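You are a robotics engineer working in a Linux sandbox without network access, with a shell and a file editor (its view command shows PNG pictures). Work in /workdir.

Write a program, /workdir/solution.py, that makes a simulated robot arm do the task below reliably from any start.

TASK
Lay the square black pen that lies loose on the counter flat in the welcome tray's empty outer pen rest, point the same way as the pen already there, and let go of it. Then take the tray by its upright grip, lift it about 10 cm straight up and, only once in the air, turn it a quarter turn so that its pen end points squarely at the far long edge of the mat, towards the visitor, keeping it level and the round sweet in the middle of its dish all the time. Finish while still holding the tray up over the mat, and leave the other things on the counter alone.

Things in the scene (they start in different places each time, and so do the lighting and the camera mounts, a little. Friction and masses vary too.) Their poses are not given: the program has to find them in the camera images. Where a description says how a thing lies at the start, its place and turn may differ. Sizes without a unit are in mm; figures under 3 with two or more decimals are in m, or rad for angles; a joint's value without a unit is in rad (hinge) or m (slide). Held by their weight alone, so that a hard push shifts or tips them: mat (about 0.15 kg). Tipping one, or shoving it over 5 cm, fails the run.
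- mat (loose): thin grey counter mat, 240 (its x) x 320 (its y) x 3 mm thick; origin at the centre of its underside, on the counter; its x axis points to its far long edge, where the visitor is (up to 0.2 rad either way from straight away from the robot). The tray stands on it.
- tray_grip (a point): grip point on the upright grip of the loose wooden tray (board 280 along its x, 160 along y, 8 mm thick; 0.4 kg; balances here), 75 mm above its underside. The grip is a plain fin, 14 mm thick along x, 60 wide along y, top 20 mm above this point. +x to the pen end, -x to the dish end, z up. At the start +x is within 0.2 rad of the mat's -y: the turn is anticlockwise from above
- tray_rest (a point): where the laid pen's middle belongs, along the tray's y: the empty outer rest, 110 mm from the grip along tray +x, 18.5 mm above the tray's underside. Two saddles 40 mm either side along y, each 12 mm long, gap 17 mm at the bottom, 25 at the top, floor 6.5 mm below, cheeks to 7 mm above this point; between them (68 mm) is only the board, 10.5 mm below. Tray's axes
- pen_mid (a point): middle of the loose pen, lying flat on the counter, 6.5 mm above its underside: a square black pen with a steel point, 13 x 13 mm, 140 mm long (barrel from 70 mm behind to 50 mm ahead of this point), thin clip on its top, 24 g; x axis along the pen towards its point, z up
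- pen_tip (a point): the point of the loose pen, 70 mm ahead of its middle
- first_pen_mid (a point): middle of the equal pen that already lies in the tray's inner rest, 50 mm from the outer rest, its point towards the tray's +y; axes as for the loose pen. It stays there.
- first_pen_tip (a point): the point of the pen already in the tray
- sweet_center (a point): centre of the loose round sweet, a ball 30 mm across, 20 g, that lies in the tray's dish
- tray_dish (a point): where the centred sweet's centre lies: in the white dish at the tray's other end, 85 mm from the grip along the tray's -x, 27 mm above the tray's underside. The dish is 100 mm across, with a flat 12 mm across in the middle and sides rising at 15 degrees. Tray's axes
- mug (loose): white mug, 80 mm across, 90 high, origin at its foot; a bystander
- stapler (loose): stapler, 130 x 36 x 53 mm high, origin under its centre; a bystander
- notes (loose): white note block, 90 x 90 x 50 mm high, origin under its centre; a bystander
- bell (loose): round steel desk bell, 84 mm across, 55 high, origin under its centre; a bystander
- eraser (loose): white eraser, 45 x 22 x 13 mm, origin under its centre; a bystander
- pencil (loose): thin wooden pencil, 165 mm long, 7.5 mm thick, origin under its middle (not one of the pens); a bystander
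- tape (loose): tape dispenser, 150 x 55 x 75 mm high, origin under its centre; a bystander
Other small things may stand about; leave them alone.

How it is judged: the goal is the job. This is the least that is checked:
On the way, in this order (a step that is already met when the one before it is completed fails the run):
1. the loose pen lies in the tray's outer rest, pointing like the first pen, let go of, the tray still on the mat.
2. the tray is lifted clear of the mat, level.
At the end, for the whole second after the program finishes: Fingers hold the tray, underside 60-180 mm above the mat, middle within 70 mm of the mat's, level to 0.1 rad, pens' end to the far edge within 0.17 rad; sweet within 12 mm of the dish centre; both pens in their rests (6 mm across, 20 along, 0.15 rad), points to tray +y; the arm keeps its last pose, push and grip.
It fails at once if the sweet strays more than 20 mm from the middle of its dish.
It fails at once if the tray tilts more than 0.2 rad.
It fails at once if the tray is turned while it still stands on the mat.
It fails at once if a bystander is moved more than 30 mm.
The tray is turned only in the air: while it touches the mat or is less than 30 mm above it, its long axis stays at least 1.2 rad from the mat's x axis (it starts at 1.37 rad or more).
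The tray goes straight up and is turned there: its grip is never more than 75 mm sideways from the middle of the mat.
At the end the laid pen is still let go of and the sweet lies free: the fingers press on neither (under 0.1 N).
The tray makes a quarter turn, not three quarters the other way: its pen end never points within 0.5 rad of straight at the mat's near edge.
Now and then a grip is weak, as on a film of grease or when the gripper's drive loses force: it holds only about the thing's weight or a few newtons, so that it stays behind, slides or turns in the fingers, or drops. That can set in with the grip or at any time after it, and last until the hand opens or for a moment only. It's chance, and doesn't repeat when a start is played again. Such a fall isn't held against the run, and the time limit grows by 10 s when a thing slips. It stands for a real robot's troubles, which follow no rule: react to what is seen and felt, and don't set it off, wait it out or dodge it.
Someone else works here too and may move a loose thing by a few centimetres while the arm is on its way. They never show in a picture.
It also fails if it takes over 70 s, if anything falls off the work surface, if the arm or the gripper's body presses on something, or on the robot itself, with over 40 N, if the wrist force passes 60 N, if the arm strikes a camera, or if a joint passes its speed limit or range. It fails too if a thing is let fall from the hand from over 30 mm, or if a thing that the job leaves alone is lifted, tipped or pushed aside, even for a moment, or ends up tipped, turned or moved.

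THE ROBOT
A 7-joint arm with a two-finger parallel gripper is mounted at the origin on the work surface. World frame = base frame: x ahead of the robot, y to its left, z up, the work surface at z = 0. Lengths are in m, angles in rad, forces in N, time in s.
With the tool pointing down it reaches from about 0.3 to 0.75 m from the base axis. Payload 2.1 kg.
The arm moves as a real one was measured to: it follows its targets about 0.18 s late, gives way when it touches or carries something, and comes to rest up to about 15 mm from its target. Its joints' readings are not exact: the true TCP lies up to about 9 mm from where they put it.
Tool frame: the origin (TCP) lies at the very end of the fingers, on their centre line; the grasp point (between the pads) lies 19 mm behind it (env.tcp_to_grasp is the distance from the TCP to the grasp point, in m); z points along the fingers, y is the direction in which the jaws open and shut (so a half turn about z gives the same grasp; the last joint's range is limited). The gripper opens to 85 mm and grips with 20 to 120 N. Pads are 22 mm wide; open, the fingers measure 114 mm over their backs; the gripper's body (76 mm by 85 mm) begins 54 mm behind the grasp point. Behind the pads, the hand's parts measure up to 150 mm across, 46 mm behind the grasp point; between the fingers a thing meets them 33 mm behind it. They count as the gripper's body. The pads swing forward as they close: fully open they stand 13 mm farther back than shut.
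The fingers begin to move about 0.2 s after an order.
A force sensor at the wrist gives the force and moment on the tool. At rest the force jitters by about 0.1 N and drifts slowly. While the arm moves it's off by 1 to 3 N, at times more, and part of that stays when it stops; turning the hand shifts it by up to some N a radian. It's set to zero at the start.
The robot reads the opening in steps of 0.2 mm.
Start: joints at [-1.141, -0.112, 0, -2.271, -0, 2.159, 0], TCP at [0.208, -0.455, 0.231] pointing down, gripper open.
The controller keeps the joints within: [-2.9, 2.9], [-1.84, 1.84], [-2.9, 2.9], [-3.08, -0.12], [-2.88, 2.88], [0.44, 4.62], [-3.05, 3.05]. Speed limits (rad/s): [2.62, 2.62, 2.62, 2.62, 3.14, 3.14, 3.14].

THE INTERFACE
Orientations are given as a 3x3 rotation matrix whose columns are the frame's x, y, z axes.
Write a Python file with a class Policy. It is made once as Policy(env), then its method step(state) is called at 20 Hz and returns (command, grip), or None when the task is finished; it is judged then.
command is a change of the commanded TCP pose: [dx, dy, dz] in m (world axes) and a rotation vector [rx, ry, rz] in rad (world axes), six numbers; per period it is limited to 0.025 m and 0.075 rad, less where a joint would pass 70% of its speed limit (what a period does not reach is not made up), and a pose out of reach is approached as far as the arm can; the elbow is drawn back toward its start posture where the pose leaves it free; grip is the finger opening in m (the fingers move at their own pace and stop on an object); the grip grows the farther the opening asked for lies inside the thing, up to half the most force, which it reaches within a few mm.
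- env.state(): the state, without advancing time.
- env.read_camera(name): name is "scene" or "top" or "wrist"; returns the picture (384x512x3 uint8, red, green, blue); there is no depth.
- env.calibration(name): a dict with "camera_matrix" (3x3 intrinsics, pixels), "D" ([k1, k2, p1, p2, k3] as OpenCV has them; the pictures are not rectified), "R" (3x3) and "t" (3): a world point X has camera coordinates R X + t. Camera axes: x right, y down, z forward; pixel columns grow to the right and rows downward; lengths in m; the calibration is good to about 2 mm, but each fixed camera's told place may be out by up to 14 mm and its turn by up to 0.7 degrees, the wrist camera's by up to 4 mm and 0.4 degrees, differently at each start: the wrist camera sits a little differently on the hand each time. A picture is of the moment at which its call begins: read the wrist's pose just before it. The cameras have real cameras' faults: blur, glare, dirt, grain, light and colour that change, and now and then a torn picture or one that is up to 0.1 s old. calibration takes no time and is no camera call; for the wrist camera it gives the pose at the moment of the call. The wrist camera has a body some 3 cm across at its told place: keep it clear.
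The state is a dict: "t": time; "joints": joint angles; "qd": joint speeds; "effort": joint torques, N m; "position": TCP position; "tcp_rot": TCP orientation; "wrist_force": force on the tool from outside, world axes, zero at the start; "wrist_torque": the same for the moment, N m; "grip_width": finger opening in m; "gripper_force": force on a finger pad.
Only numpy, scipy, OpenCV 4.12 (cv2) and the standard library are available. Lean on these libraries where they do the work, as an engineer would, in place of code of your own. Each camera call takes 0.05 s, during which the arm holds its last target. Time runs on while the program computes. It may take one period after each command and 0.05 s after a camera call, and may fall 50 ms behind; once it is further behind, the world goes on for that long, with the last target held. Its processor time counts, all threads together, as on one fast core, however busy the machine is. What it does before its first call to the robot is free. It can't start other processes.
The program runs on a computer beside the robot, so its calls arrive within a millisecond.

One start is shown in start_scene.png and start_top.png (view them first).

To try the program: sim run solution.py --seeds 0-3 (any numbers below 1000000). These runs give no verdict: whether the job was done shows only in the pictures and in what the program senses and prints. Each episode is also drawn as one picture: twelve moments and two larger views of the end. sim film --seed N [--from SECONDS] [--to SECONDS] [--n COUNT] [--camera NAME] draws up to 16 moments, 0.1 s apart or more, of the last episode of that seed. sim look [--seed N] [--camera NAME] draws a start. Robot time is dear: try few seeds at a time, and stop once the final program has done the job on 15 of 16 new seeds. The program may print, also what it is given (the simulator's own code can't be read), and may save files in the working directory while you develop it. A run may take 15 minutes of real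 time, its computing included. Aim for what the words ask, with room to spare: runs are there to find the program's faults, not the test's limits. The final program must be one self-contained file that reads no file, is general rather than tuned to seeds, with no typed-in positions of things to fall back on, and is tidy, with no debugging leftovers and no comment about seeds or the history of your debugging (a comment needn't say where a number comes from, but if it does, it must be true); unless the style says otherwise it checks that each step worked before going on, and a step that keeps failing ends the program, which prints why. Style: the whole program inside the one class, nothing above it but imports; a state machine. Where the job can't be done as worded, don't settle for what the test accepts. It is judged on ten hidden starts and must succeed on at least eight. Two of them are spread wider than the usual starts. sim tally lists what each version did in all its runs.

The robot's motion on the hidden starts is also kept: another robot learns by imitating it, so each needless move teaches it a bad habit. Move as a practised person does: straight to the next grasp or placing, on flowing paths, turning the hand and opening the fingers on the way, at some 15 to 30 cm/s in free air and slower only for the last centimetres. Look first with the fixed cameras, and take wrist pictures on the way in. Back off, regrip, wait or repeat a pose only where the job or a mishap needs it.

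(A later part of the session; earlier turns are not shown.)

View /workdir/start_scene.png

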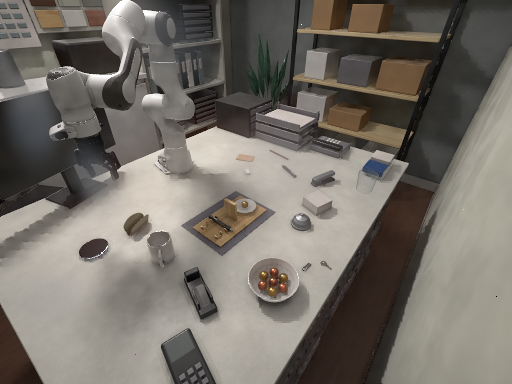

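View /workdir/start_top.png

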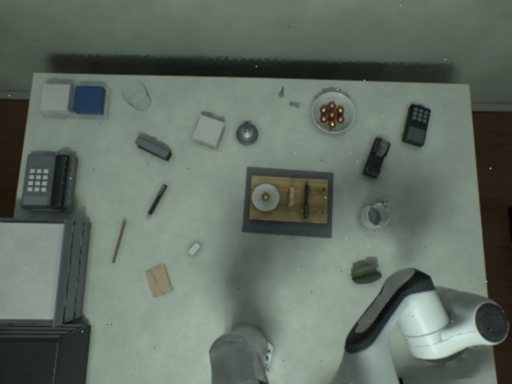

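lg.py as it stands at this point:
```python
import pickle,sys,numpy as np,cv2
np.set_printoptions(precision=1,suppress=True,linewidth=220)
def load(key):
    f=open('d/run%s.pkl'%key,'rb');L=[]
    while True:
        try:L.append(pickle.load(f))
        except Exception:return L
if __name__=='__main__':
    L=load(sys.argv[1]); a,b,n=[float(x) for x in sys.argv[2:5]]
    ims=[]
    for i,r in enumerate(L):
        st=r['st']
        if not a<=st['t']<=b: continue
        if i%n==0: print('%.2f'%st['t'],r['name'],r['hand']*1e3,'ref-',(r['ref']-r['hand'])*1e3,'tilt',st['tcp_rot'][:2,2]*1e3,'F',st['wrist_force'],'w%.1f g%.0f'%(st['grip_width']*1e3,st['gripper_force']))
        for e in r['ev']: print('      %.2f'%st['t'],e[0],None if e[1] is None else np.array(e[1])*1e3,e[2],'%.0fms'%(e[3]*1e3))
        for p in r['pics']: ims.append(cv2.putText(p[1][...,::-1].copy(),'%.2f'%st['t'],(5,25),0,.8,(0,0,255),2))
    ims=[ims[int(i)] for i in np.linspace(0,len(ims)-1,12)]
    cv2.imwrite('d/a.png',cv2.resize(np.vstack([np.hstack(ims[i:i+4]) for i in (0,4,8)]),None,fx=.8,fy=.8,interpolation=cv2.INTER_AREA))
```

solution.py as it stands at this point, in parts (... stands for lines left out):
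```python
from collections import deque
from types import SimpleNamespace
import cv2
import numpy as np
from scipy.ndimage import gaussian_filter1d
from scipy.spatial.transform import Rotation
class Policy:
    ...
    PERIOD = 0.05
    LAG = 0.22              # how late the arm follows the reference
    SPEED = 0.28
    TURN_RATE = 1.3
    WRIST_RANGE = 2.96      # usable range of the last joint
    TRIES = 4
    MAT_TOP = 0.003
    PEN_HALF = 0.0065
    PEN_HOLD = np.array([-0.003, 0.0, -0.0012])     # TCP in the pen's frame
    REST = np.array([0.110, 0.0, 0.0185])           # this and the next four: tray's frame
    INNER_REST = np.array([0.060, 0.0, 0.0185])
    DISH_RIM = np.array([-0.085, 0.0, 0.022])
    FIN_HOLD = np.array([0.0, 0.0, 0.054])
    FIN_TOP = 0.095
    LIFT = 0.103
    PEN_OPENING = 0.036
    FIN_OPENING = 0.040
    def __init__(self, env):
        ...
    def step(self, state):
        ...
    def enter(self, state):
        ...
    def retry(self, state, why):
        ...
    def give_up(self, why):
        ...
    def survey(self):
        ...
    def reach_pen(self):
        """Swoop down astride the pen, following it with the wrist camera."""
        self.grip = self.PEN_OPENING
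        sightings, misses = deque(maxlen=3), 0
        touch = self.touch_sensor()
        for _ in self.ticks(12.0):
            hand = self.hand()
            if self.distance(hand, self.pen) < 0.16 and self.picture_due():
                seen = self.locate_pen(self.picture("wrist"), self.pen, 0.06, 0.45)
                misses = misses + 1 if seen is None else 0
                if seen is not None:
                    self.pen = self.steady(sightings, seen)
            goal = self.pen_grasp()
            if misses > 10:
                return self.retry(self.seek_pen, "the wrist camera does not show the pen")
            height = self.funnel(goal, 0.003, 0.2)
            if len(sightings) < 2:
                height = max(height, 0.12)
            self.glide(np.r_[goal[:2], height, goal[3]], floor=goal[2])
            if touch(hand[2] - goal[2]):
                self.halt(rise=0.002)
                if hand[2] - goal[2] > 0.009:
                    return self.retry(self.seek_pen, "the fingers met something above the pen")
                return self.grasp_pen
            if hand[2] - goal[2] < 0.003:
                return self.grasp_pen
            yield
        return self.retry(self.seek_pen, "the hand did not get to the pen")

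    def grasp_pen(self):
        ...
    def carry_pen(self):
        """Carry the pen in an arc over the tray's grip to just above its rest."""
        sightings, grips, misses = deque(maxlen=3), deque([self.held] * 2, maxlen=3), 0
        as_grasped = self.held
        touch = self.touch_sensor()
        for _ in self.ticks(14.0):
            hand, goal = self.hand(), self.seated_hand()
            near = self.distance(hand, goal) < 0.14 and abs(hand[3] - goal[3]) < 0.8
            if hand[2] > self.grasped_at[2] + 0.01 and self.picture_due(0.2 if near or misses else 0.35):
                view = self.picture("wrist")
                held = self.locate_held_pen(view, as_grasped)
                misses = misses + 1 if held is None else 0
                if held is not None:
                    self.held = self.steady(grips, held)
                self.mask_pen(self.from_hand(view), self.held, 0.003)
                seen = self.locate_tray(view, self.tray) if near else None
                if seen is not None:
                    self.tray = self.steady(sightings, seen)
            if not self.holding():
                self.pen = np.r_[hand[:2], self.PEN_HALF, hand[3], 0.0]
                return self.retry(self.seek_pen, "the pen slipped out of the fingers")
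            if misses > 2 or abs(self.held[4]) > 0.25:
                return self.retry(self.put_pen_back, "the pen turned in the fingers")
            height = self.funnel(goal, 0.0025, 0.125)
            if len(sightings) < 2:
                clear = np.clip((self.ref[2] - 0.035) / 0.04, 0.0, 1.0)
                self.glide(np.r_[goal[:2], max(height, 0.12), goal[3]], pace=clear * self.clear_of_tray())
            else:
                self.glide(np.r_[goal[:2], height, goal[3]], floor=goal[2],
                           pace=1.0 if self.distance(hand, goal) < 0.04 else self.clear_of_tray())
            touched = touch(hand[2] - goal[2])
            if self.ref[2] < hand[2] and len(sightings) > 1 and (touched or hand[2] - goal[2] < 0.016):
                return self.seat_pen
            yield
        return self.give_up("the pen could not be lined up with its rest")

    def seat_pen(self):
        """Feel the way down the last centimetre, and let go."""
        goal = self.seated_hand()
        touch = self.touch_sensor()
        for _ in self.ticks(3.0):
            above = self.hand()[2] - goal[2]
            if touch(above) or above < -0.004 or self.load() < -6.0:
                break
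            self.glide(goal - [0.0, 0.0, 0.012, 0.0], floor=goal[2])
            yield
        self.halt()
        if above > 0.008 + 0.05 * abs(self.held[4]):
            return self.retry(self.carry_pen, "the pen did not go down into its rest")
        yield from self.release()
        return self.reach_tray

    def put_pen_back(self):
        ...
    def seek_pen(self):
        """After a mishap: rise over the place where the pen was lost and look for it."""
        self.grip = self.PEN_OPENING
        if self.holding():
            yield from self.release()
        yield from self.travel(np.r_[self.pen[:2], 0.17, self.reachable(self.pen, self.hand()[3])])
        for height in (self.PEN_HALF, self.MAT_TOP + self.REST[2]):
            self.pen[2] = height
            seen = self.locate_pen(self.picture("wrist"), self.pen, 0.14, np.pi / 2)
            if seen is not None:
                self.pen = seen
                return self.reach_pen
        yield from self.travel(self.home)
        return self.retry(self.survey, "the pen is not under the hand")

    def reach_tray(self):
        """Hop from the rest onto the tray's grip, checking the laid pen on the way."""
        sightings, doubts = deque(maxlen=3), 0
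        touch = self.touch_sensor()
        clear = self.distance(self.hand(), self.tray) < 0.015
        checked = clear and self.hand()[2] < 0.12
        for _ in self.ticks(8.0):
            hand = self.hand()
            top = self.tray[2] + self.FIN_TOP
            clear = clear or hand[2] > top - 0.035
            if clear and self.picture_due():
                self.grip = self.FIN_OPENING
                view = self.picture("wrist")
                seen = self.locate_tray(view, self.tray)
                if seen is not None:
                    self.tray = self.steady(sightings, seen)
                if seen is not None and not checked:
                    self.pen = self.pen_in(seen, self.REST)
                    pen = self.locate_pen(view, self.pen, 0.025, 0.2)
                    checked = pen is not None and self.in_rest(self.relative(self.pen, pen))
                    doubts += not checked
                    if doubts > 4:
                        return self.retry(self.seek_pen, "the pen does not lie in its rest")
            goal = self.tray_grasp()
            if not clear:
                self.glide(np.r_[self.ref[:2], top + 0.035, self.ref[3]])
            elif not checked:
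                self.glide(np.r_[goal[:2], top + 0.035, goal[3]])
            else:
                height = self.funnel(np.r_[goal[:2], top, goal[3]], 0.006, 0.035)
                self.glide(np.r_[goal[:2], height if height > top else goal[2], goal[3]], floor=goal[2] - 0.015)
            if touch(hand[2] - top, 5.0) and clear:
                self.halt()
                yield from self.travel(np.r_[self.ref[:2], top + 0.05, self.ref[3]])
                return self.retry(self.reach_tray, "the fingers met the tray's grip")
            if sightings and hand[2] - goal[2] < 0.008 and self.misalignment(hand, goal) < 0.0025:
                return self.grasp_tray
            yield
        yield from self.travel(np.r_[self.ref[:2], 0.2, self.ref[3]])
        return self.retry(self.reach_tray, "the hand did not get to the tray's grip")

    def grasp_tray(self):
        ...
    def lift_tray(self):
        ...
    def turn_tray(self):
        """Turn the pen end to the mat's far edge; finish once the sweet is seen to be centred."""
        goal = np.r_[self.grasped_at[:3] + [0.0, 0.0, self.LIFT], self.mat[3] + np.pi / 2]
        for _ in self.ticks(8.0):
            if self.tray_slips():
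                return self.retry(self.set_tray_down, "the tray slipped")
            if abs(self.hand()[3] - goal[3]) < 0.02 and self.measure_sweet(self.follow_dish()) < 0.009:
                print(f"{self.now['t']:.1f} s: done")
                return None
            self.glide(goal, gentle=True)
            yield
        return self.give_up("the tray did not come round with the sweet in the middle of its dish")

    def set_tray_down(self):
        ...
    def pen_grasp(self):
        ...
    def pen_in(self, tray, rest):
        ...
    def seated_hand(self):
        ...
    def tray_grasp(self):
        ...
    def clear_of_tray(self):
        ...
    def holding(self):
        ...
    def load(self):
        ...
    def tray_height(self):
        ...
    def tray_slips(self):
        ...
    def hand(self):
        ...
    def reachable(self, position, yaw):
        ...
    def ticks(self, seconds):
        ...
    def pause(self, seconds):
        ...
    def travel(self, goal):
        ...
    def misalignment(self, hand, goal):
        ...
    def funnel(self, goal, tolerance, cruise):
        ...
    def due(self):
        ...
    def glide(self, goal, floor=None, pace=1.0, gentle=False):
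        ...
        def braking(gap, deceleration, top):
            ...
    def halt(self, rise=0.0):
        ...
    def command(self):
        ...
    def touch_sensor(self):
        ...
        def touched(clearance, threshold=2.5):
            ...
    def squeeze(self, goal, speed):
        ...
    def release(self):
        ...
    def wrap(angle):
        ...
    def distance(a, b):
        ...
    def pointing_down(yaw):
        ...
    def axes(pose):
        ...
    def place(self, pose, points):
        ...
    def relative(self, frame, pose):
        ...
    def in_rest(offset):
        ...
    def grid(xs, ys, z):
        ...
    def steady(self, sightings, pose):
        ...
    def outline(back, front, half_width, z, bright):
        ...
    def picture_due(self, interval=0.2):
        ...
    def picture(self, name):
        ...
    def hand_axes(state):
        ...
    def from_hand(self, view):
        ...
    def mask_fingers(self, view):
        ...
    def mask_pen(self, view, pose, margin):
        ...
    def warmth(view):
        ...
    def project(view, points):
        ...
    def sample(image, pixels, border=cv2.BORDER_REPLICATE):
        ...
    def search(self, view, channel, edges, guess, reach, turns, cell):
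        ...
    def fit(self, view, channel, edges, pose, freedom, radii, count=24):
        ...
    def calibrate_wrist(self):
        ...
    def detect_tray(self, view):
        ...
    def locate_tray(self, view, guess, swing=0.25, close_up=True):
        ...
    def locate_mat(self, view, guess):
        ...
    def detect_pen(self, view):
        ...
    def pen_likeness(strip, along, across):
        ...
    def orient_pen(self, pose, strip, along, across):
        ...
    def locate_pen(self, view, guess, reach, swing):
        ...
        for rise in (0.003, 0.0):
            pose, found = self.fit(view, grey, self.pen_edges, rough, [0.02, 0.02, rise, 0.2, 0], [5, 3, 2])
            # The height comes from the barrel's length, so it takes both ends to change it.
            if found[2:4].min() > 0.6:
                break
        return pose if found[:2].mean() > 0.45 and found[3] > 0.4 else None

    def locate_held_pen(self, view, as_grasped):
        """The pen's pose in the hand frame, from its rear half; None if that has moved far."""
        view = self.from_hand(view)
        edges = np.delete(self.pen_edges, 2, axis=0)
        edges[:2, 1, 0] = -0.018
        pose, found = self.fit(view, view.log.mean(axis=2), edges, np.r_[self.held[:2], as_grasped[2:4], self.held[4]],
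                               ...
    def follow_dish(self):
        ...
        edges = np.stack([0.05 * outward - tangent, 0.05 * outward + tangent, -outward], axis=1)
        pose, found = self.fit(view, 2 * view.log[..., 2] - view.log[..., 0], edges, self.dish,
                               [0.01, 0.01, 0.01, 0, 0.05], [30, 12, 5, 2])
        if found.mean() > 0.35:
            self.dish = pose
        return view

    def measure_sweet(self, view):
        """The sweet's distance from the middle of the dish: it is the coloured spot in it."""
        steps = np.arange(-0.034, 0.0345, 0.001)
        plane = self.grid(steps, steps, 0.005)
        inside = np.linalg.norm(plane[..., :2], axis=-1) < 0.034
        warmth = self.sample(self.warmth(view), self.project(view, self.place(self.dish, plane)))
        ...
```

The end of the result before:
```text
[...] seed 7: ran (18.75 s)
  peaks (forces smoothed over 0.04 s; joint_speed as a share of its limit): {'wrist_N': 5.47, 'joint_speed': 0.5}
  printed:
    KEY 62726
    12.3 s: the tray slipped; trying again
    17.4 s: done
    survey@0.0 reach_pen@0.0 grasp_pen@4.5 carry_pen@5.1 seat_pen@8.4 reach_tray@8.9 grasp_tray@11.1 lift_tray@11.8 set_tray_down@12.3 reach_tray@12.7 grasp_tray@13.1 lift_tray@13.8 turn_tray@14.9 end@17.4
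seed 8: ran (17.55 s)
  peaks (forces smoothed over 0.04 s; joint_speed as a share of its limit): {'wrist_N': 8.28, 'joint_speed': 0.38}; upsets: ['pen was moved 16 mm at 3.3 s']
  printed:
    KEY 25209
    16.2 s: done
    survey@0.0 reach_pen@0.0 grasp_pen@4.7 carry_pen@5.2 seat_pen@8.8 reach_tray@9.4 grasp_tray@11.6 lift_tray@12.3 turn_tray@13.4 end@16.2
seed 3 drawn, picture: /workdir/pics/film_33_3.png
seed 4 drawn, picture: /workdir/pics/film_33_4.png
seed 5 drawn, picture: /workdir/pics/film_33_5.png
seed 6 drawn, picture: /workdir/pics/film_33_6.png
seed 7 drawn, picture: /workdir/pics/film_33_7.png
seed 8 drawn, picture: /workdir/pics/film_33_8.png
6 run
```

```bash
cd /workdir; python3 lg.py 62726 11.4 15 1 | cut -c1-150; cat > sm.py <<'E'
from lg import *
import re
np.set_printoptions(precision=1)
T=[]
for key in sys.argv[1:]:
    L=load(key); ev=[(r,e) for r in L for e in r['ev']]
    non={n:'%d/%d'%(sum(e[1] is None for r,e in ev if e[0]==n),sum(1 for r,e in ev if e[0]==n)) for n in ('locate_pen','locate_tray','locate_held_pen')}
    F={}
    for r in L: F[r['name']]=max(F.get(r['name'],0),np.linalg.norm(r['st']['wrist_force']))
    laid=[(r,e) for r,e in ev if r['name']=='reach_tray' and e[0]=='locate_pen' and e[1] is not None]
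    o=None
    if laid:
        r,e=laid[-1]; d=e[1]-r['pen']; a=r['pen'][3]; o=np.array([d[0]*np.cos(a)+d[1]*np.sin(a),-d[0]*np.sin(a)+d[1]*np.cos(a),d[2],d[3]])*1e3
    D=np.array([r['dish'] for r in L if r['name'] in('lift_tray','turn_tray')])
    g=[r for r in L if r['name']=='carry_pen']
    print(key,list(non.values()),'F',' '.join('%s %.0f'%(k[:7],v) for k,v in F.items() if v>3),'| laid',o,'held',g[-1]['held'][[0,2,4]]*1e3 if g else '','dish',(D[0][0]*1e3).round(1) if len(D) else '',np.ptp(D,axis=0)[[2,4]]*1e3 if len(D) else '','sweet',[round(float(e[1])*1e3,1) for r,e in ev if e[0]=='measure_sweet'][-3:],'q7 %.2f'%max(abs(r['st']['joints'][6]) for r in L))
    last=lambda n:([p[1] for r in L if r['name'] in n for p in r['pics'] if p[0]=='wrist'] or [np.zeros((384,512,3),'uint8')]*3)
    a=last(('reach_tray',)); im=np.hstack([a[min(1,len(a)-1)],[p[1] for r in L for p in r['pics']][-1]])[...,::-1].copy()
    T.append(cv2.resize(cv2.putText(im,key,(5,30),0,1,(0,0,255),2),None,fx=.75,fy=.75,interpolation=3))
if len(T)%2: T.append(T[0]*0)
cv2.imwrite('d/s.png',np.vstack([np.hstack(T[i:i+2]) for i in range(0,len(T),2)]))
E
python3 sm.py 18996 69553 21552 28973 62726 25209
```

View /workdir/d/s.png

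View /workdir/pics/film_33_7.png

```text
11.40 grasp_tray [619.3 -70.7  60.7  26.8] ref- [ 2.6 -1.3 -0.6  6. ] tilt [1.6 6.2] F [-0.4  0.2 -0. ] w37.1 g0
11.45 grasp_tray [619.8 -70.6  61.1  27.2] ref- [ 2.  -1.3 -1.   5.6] tilt [2.6 5.5] F [-0.3  0.1  0.1] w31.7 g0
11.50 grasp_tray [620.3 -70.7  61.5  27.6] ref- [ 1.5 -1.3 -1.4  5.2] tilt [3.4 4.9] F [-0.2  0.2  0.1] w28.3 g0
11.55 grasp_tray [620.7 -70.6  61.8  27.9] ref- [ 1.1 -1.3 -1.7  4.9] tilt [4.1 4.3] F [-0.3 -0.   0.2] w25.2 g0
11.60 grasp_tray [620.9 -70.7  61.9  28.1] ref- [ 1.  -1.2 -1.8  4.7] tilt [4.3 3.7] F [-0.2 -0.   0.1] w22.1 g0
11.65 grasp_tray [620.9 -70.7  61.9  28.3] ref- [ 0.9 -1.2 -1.8  4.5] tilt [4.4 3.2] F [-0.3  0.2  0. ] w19.1 g0
11.70 grasp_tray [621.  -70.6  61.9  28.9] ref- [ 0.8 -1.3 -1.8  3.9] tilt [4.4 2.7] F [-0.6  1.3  1.2] w16.2 g1
11.75 grasp_tray [621.2 -70.4  62.   30.3] ref- [ 0.6 -1.5 -2.   2.5] tilt [4.6 1.7] F [-1.6  0.8  3.3] w13.7 g32
11.80 grasp_tray [621.6 -70.8  62.4  31.1] ref- [ 0.2 -1.1 -2.3  1.7] tilt [ 5.3 -0.8] F [-1.   0.7  1. ] w13.3 g58
11.85 lift_tray [621.6 -71.1  62.3  31.5] ref- [ 0.2 -0.6 -1.4  0.9] tilt [ 5.  -1.6] F [-0.8  1.3  1.3] w13.3 g58
11.95 lift_tray [621.6 -71.   62.2  31.9] ref- [ 0.  -0.2  3.1 -0.2] tilt [ 4.8 -2.3] F [-1.4  1.5  2.1] w13.3 g59
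12.00 lift_tray [621.6 -71.2  62.1  31.8] ref- [-0.  -0.   6.2 -0.1] tilt [ 4.8 -2.6] F [-0.7  1.2  0.6] w13.9 g18
12.05 lift_tray [621.5 -71.1  61.9  31.8] ref- [ 0.1  0.  10.2 -0.2] tilt [ 4.4 -2.6] F [-0.6  1.2  0.3] w14.0 g9
12.10 lift_tray [621.7 -71.1  62.   31.8] ref- [-0.2  0.  14.6 -0.2] tilt [ 4.6 -2.6] F [-0.7  1.1 -0.9] w14.0 g8
12.20 lift_tray [622.5 -71.3  63.1  31.8] ref- [-0.9  0.2 25.4 -0.3] tilt [ 4.5 -2.6] F [-0.6  1.1 -0.8] w14.0 g8
12.25 lift_tray [623.1 -71.4  64.1  31.7] ref- [-1.6  0.3 31.2 -0.2] tilt [ 4.3 -2.7] F [-0.5  1.1 -0.6] w14.0 g8
12.30 lift_tray [623.9 -71.5  65.5  31.6] ref- [-2.3  0.5 37.1 -0.1] tilt [ 3.6 -2.7] F [-0.6  1.2 -1.5] w14.0 g8
12.35 set_tray_down [624.6 -71.7  68.3  31.6] ref- [-3.   0.6 40.7 -0.1] tilt [ 2.1 -2.8] F [-0.5  1.  -1.6] w14.0 g7
12.45 set_tray_down [626.  -72.   78.4  31.7] ref- [-4.5  0.9  0.   0. ] tilt [ 0.4 -3.5] F [-0.5  0.9 -0.2] w14.0 g4
12.50 set_tray_down [626.7 -72.1  84.8  31.8] ref- [-5.1  1.  -6.4 -0. ] tilt [ 1.1 -4.1] F [-0.8  1.1 -0.5] w13.9 g6
12.55 set_tray_down [626.9 -72.1  90.4  32. ] ref- [ -5.3   1.  -11.9  -0.2] tilt [ 2.2 -4.7] F [-0.7  1.   1.4] w13.7 g8
12.60 set_tray_down [627.5 -72.1  92.9  32. ] ref- [ -6.    1.  -14.5  -0.3] tilt [ 5.  -5.1] F [0.1 0.7 1.9] w13.7 g8
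12.65 set_tray_down [627.2 -72.1  92.1  32.1] ref- [ -5.6   1.  -13.6  -0.4] tilt [ 3.6 -5. ] F [0.1 1.6 1.8] w13.7 g9
12.70 reach_tray [626.3 -72.3  89.6  31.8] ref- [ -4.5  -0.1 -13.2   1.5] tilt [-0.2 -4.8] F [-0.7  0.4  0.7] w19.6 g0
      12.70 locate_tray [  622.3   -75.1     6.1 -1534.6     0. ] [0.1 0.9 0.  0.7] 20ms
12.80 reach_tray [624.3 -72.9  83.3  30.5] ref- [ -2.2  -1.2 -14.7   4.8] tilt [-7.9 -4.2] F [-0.3  0.1  0. ] w34.4 g0
12.85 reach_tray [623.8 -73.3  80.4  29.9] ref- [ -1.6  -1.2 -14.2   5.7] tilt [-10.1  -4. ] F [-0.6  0.5  0. ] w36.0 g0
12.90 reach_tray [623.8 -73.6  77.4  29.3] ref- [ -1.5  -1.  -12.9   6.8] tilt [-10.5  -4.1] F [-0.5  0.5  0.7] w36.0 g0
      12.90 locate_tray [  622.5   -74.8     6.1 -1532.7     0. ] [0.  0.9 0.  0.7] 19ms
13.00 reach_tray [624.5 -74.5  70.4  28.2] ref- [-2.1 -0.3 -8.6  8.7] tilt [-7.1 -4.5] F [-0.1  0.2 -0. ] w39.8 g0
13.05 grasp_tray [624.6 -74.8  67.1  27.7] ref- [-2.2 -0.1 -6.3  9.3] tilt [-6.2 -4.6] F [-0.4  0.1 -0.3] w40.0 g0
13.10 grasp_tray [624.6 -75.   64.4  27.5] ref- [-2.2  0.  -3.8  9.5] tilt [-5.2 -4.6] F [-0.3  0.1  0.1] w40.0 g0
13.15 grasp_tray [624.6 -75.   62.   27.5] ref- [-2.2  0.1 -1.7  9.6] tilt [-4.2 -4.6] F [-0.5  0.3 -0.1] w40.0 g0
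13.20 grasp_tray [624.5 -75.1  60.1  27.2] ref- [-2.1  0.2  0.2  9.9] tilt [-3.6 -4.6] F [-0.3  0.  -0.3] w40.0 g0
13.25 grasp_tray [624.3 -75.1  58.8  27.2] ref- [-1.9  0.2  1.4 10. ] tilt [-3.1 -4.6] F [-0.3  0.3 -0.4] w40.0 g0
13.30 grasp_tray [624.  -75.1  58.   27.1] ref- [-1.6  0.2  2.1 10. ] tilt [-3.  -4.6] F [-0.2  0.2 -0.2] w37.1 g0
13.35 grasp_tray [623.9 -75.1  57.9  27.2] ref- [-1.5  0.1  2.2 10. ] tilt [-2.6 -4.6] F [-0.3  0.2 -0.1] w34.2 g0
13.40 grasp_tray [624.  -75.1  57.9  27.1] ref- [-1.6  0.1  2.2 10. ] tilt [-2.3 -4.6] F [-0.5  0.1  0.2] w31.1 g0
13.45 grasp_tray [624.1 -75.1  57.9  27.4] ref- [-1.7  0.2  2.2  9.8] tilt [-1.9 -4.7] F [-0.3  0.1  0.2] w28.1 g0
13.50 grasp_tray [624.2 -75.1  57.9  28.1] ref- [-1.8  0.2  2.2  9. ] tilt [-1.7 -4.7] F [-0.2  0.3  0.2] w25.2 g0
13.55 grasp_tray [624.2 -75.1  57.9  29.2] ref- [-1.8  0.2  2.1  8. ] tilt [-1.6 -4.7] F [-0.4  0.1  0.1] w22.1 g0
13.60 grasp_tray [624.3 -75.1  58.   30.6] ref- [-1.9  0.1  2.1  6.5] tilt [-1.4 -4.7] F [-0.6  1.9  0.7] w19.1 g1
13.65 grasp_tray [624.3 -75.   57.9  31.9] ref- [-1.9  0.1  2.1  5.2] tilt [-1.4 -4.7] F [-0.5  1.3  1.1] w16.2 g1
13.70 grasp_tray [624.4 -75.   58.2  32.7] ref- [-2.   0.1  1.9  4.4] tilt [-0.9 -4.8] F [-1.2  0.2  0.7] w13.7 g30
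13.75 grasp_tray [624.5 -75.1  58.4  32.7] ref- [-2.1  0.2  1.7  4.5] tilt [-0.6 -5. ] F [-0.8  1.   0.1] w13.3 g58
13.80 lift_tray [624.4 -75.2  58.3  32.9] ref- [-1.4  0.2  2.5  2.9] tilt [-0.7 -4.9] F [-0.7  1.   0.6] w13.3 g58
13.90 lift_tray [624.4 -75.2  58.3  33.5] ref- [-0.5  0.   7.   0.3] tilt [-0.7 -4.9] F [-0.9  0.8  0.6] w13.3 g58
13.95 lift_tray [624.4 -75.1  58.3  33.7] ref- [-0.4  0.  10.  -0.2] tilt [-0.7 -4.9] F [-1.   0.8  0.5] w13.3 g58
14.00 lift_tray [624.5 -75.2  58.5  33.7] ref- [-0.3  0.1 13.6 -0.4] tilt [-0.5 -5. ] F [-1.   0.7 -0.8] w13.3 g58
14.05 lift_tray [624.5 -75.4  58.8  33.7] ref- [-0.3  0.3 17.8 -0.5] tilt [-0.1 -5.2] F [-0.6  0.3 -2.7] w13.3 g58
14.15 lift_tray [624.8 -75.9  59.5  35.7] ref- [-0.5  0.7 29.  -2.8] tilt [ 1.1 -5.7] F [-0.4  0.1 -3.8] w13.3 g58
14.20 lift_tray [625.1 -76.1  60.3  36.3] ref- [-0.7  0.9 35.  -3.4] tilt [ 2.2 -5.9] F [-0.6  0.1 -4.1] w13.3 g58
14.25 lift_tray [625.4 -76.3  61.6  36.6] ref- [-1.   1.1 40.6 -3.7] tilt [ 3.4 -6.2] F [-0.2 -0.  -5.1] w13.3 g58
14.30 lift_tray [625.3 -76.4  64.5  36.6] ref- [-0.9  1.2 44.3 -3.7] tilt [ 3.4 -6.5] F [-0.5 -0.  -5.5] w13.3 g58
14.40 lift_tray [624.6 -76.4  75.2  36.1] ref- [-0.3  1.3 45.8 -3.2] tilt [ 2.1 -6.8] F [ 0.1  0.5 -4.1] w13.3 g58
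14.45 lift_tray [624.5 -76.5  81.8  35.4] ref- [-0.1  1.3 44.5 -2.5] tilt [ 2.6 -6.8] F [-0.3  0.2 -4.9] w13.3 g58
14.50 lift_tray [624.2 -76.5  88.8  34.7] ref- [ 0.2  1.3 42.3 -1.8] tilt [ 3.  -6.7] F [-0.2 -0.3 -4.9] w13.3 g58
14.55 lift_tray [623.6 -76.3  96.3  33.7] ref- [ 0.8  1.1 39.2 -0.8] tilt [ 2.8 -6.1] F [-0.   0.7 -4.6] w13.3 g58
14.65 lift_tray [622.1 -75.9 111.6  32.5] ref- [ 2.3  0.7 31.7  0.4] tilt [ 2.7 -4.8] F [-0.7  0.2 -3.2] w13.3 g58
14.70 lift_tray [621.5 -75.8 118.3  32.1] ref- [ 2.9  0.6 28.3  0.7] tilt [ 3.3 -4.4] F [-0.6  0.2 -2.8] w13.3 g58
14.75 lift_tray [620.9 -75.7 123.9  32. ] ref- [ 3.5  0.5 25.4  0.9] tilt [ 3.7 -4.1] F [-0.9  0.4 -3.6] w13.3 g58
14.80 lift_tray [620.3 -75.6 129.   32.2] ref- [ 4.1  0.4 22.7  0.7] tilt [ 2.7 -3.7] F [-0.7  0.5 -3.3] w13.3 g58
14.90 turn_tray [620.2 -75.5 137.9  32.3] ref- [ 4.2  0.3 17.9 14.6] tilt [ 1.1 -3. ] F [-0.3  0.5 -2.6] w13.3 g58
14.95 turn_tray [620.5 -75.5 141.1  32.4] ref- [ 3.9  0.3 16.1 25. ] tilt [ 0.8 -2.7] F [-0.3  0.1 -3.2] w13.3 g58
15.00 turn_tray [620.9 -75.5 143.7  33.7] ref- [ 3.5  0.4 14.5 37.7] tilt [ 0.7 -2.5] F [-0.7  0.3 -3.9] w13.3 g58
18996 ['0/10', '0/16', '0/13'] F carry_p 4 seat_pe 4 lift_tr 7 turn_tr 6 end 5 | laid [ 4.  -1.2  0.3  1.8] held [-0.8  1.5 32.3] dish -0.3 [ 1.2 14.6] sweet [3.4] q7 1.88
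69553 ['2/14', '0/17', '0/13'] F grasp_p 4 carry_p 5 seat_pe 5 lift_tr 5 turn_tr 5 end 4 | laid [ 3.4 -0.4 -0.4  6.8] held [ 1.7  0.9 57. ] dish -0.1 [ 1.2 15.8] sweet [3.2] q7 2.30
21552 ['3/16', '0/17', '0/12'] F carry_p 3 seat_pe 7 lift_tr 6 turn_tr 5 end 5 | laid [ 2.1 -0.6 -0.9  8.1] held [ 3.5  0.6 80.6] dish -1.1 [ 0.9 21. ] sweet [2.8] q7 3.00
28973 ['0/9', '0/17', '0/11'] F reach_p 3 carry_p 4 seat_pe 5 grasp_t 4 lift_tr 5 turn_tr 5 end 4 | laid [1.9 1.3 0.4 6.7] held [-0.2  1.2 -2.1] dish 0.1 [0.9 7.6] sweet [3.3] q7 1.75
62726 ['3/11', '0/19', '0/12'] F carry_p 4 seat_pe 7 grasp_t 4 lift_tr 5 turn_tr 4 end 4 | laid [ 5.  -1.9 -0.6  5.9] held [ 2.   1.4 41.6] dish 0.1 [ 4.7 13.7] sweet [3.0] q7 2.04
25209 ['2/10', '0/17', '0/13'] F grasp_p 3 carry_p 3 seat_pe 4 lift_tr 7 turn_tr 6 end 5 | laid [ 3.1 -1.5 -0.1  0.5] held [0.2 1.9 1. ] dish -0.3 [ 1.1 15.5] sweet [3.5] q7 1.90
```

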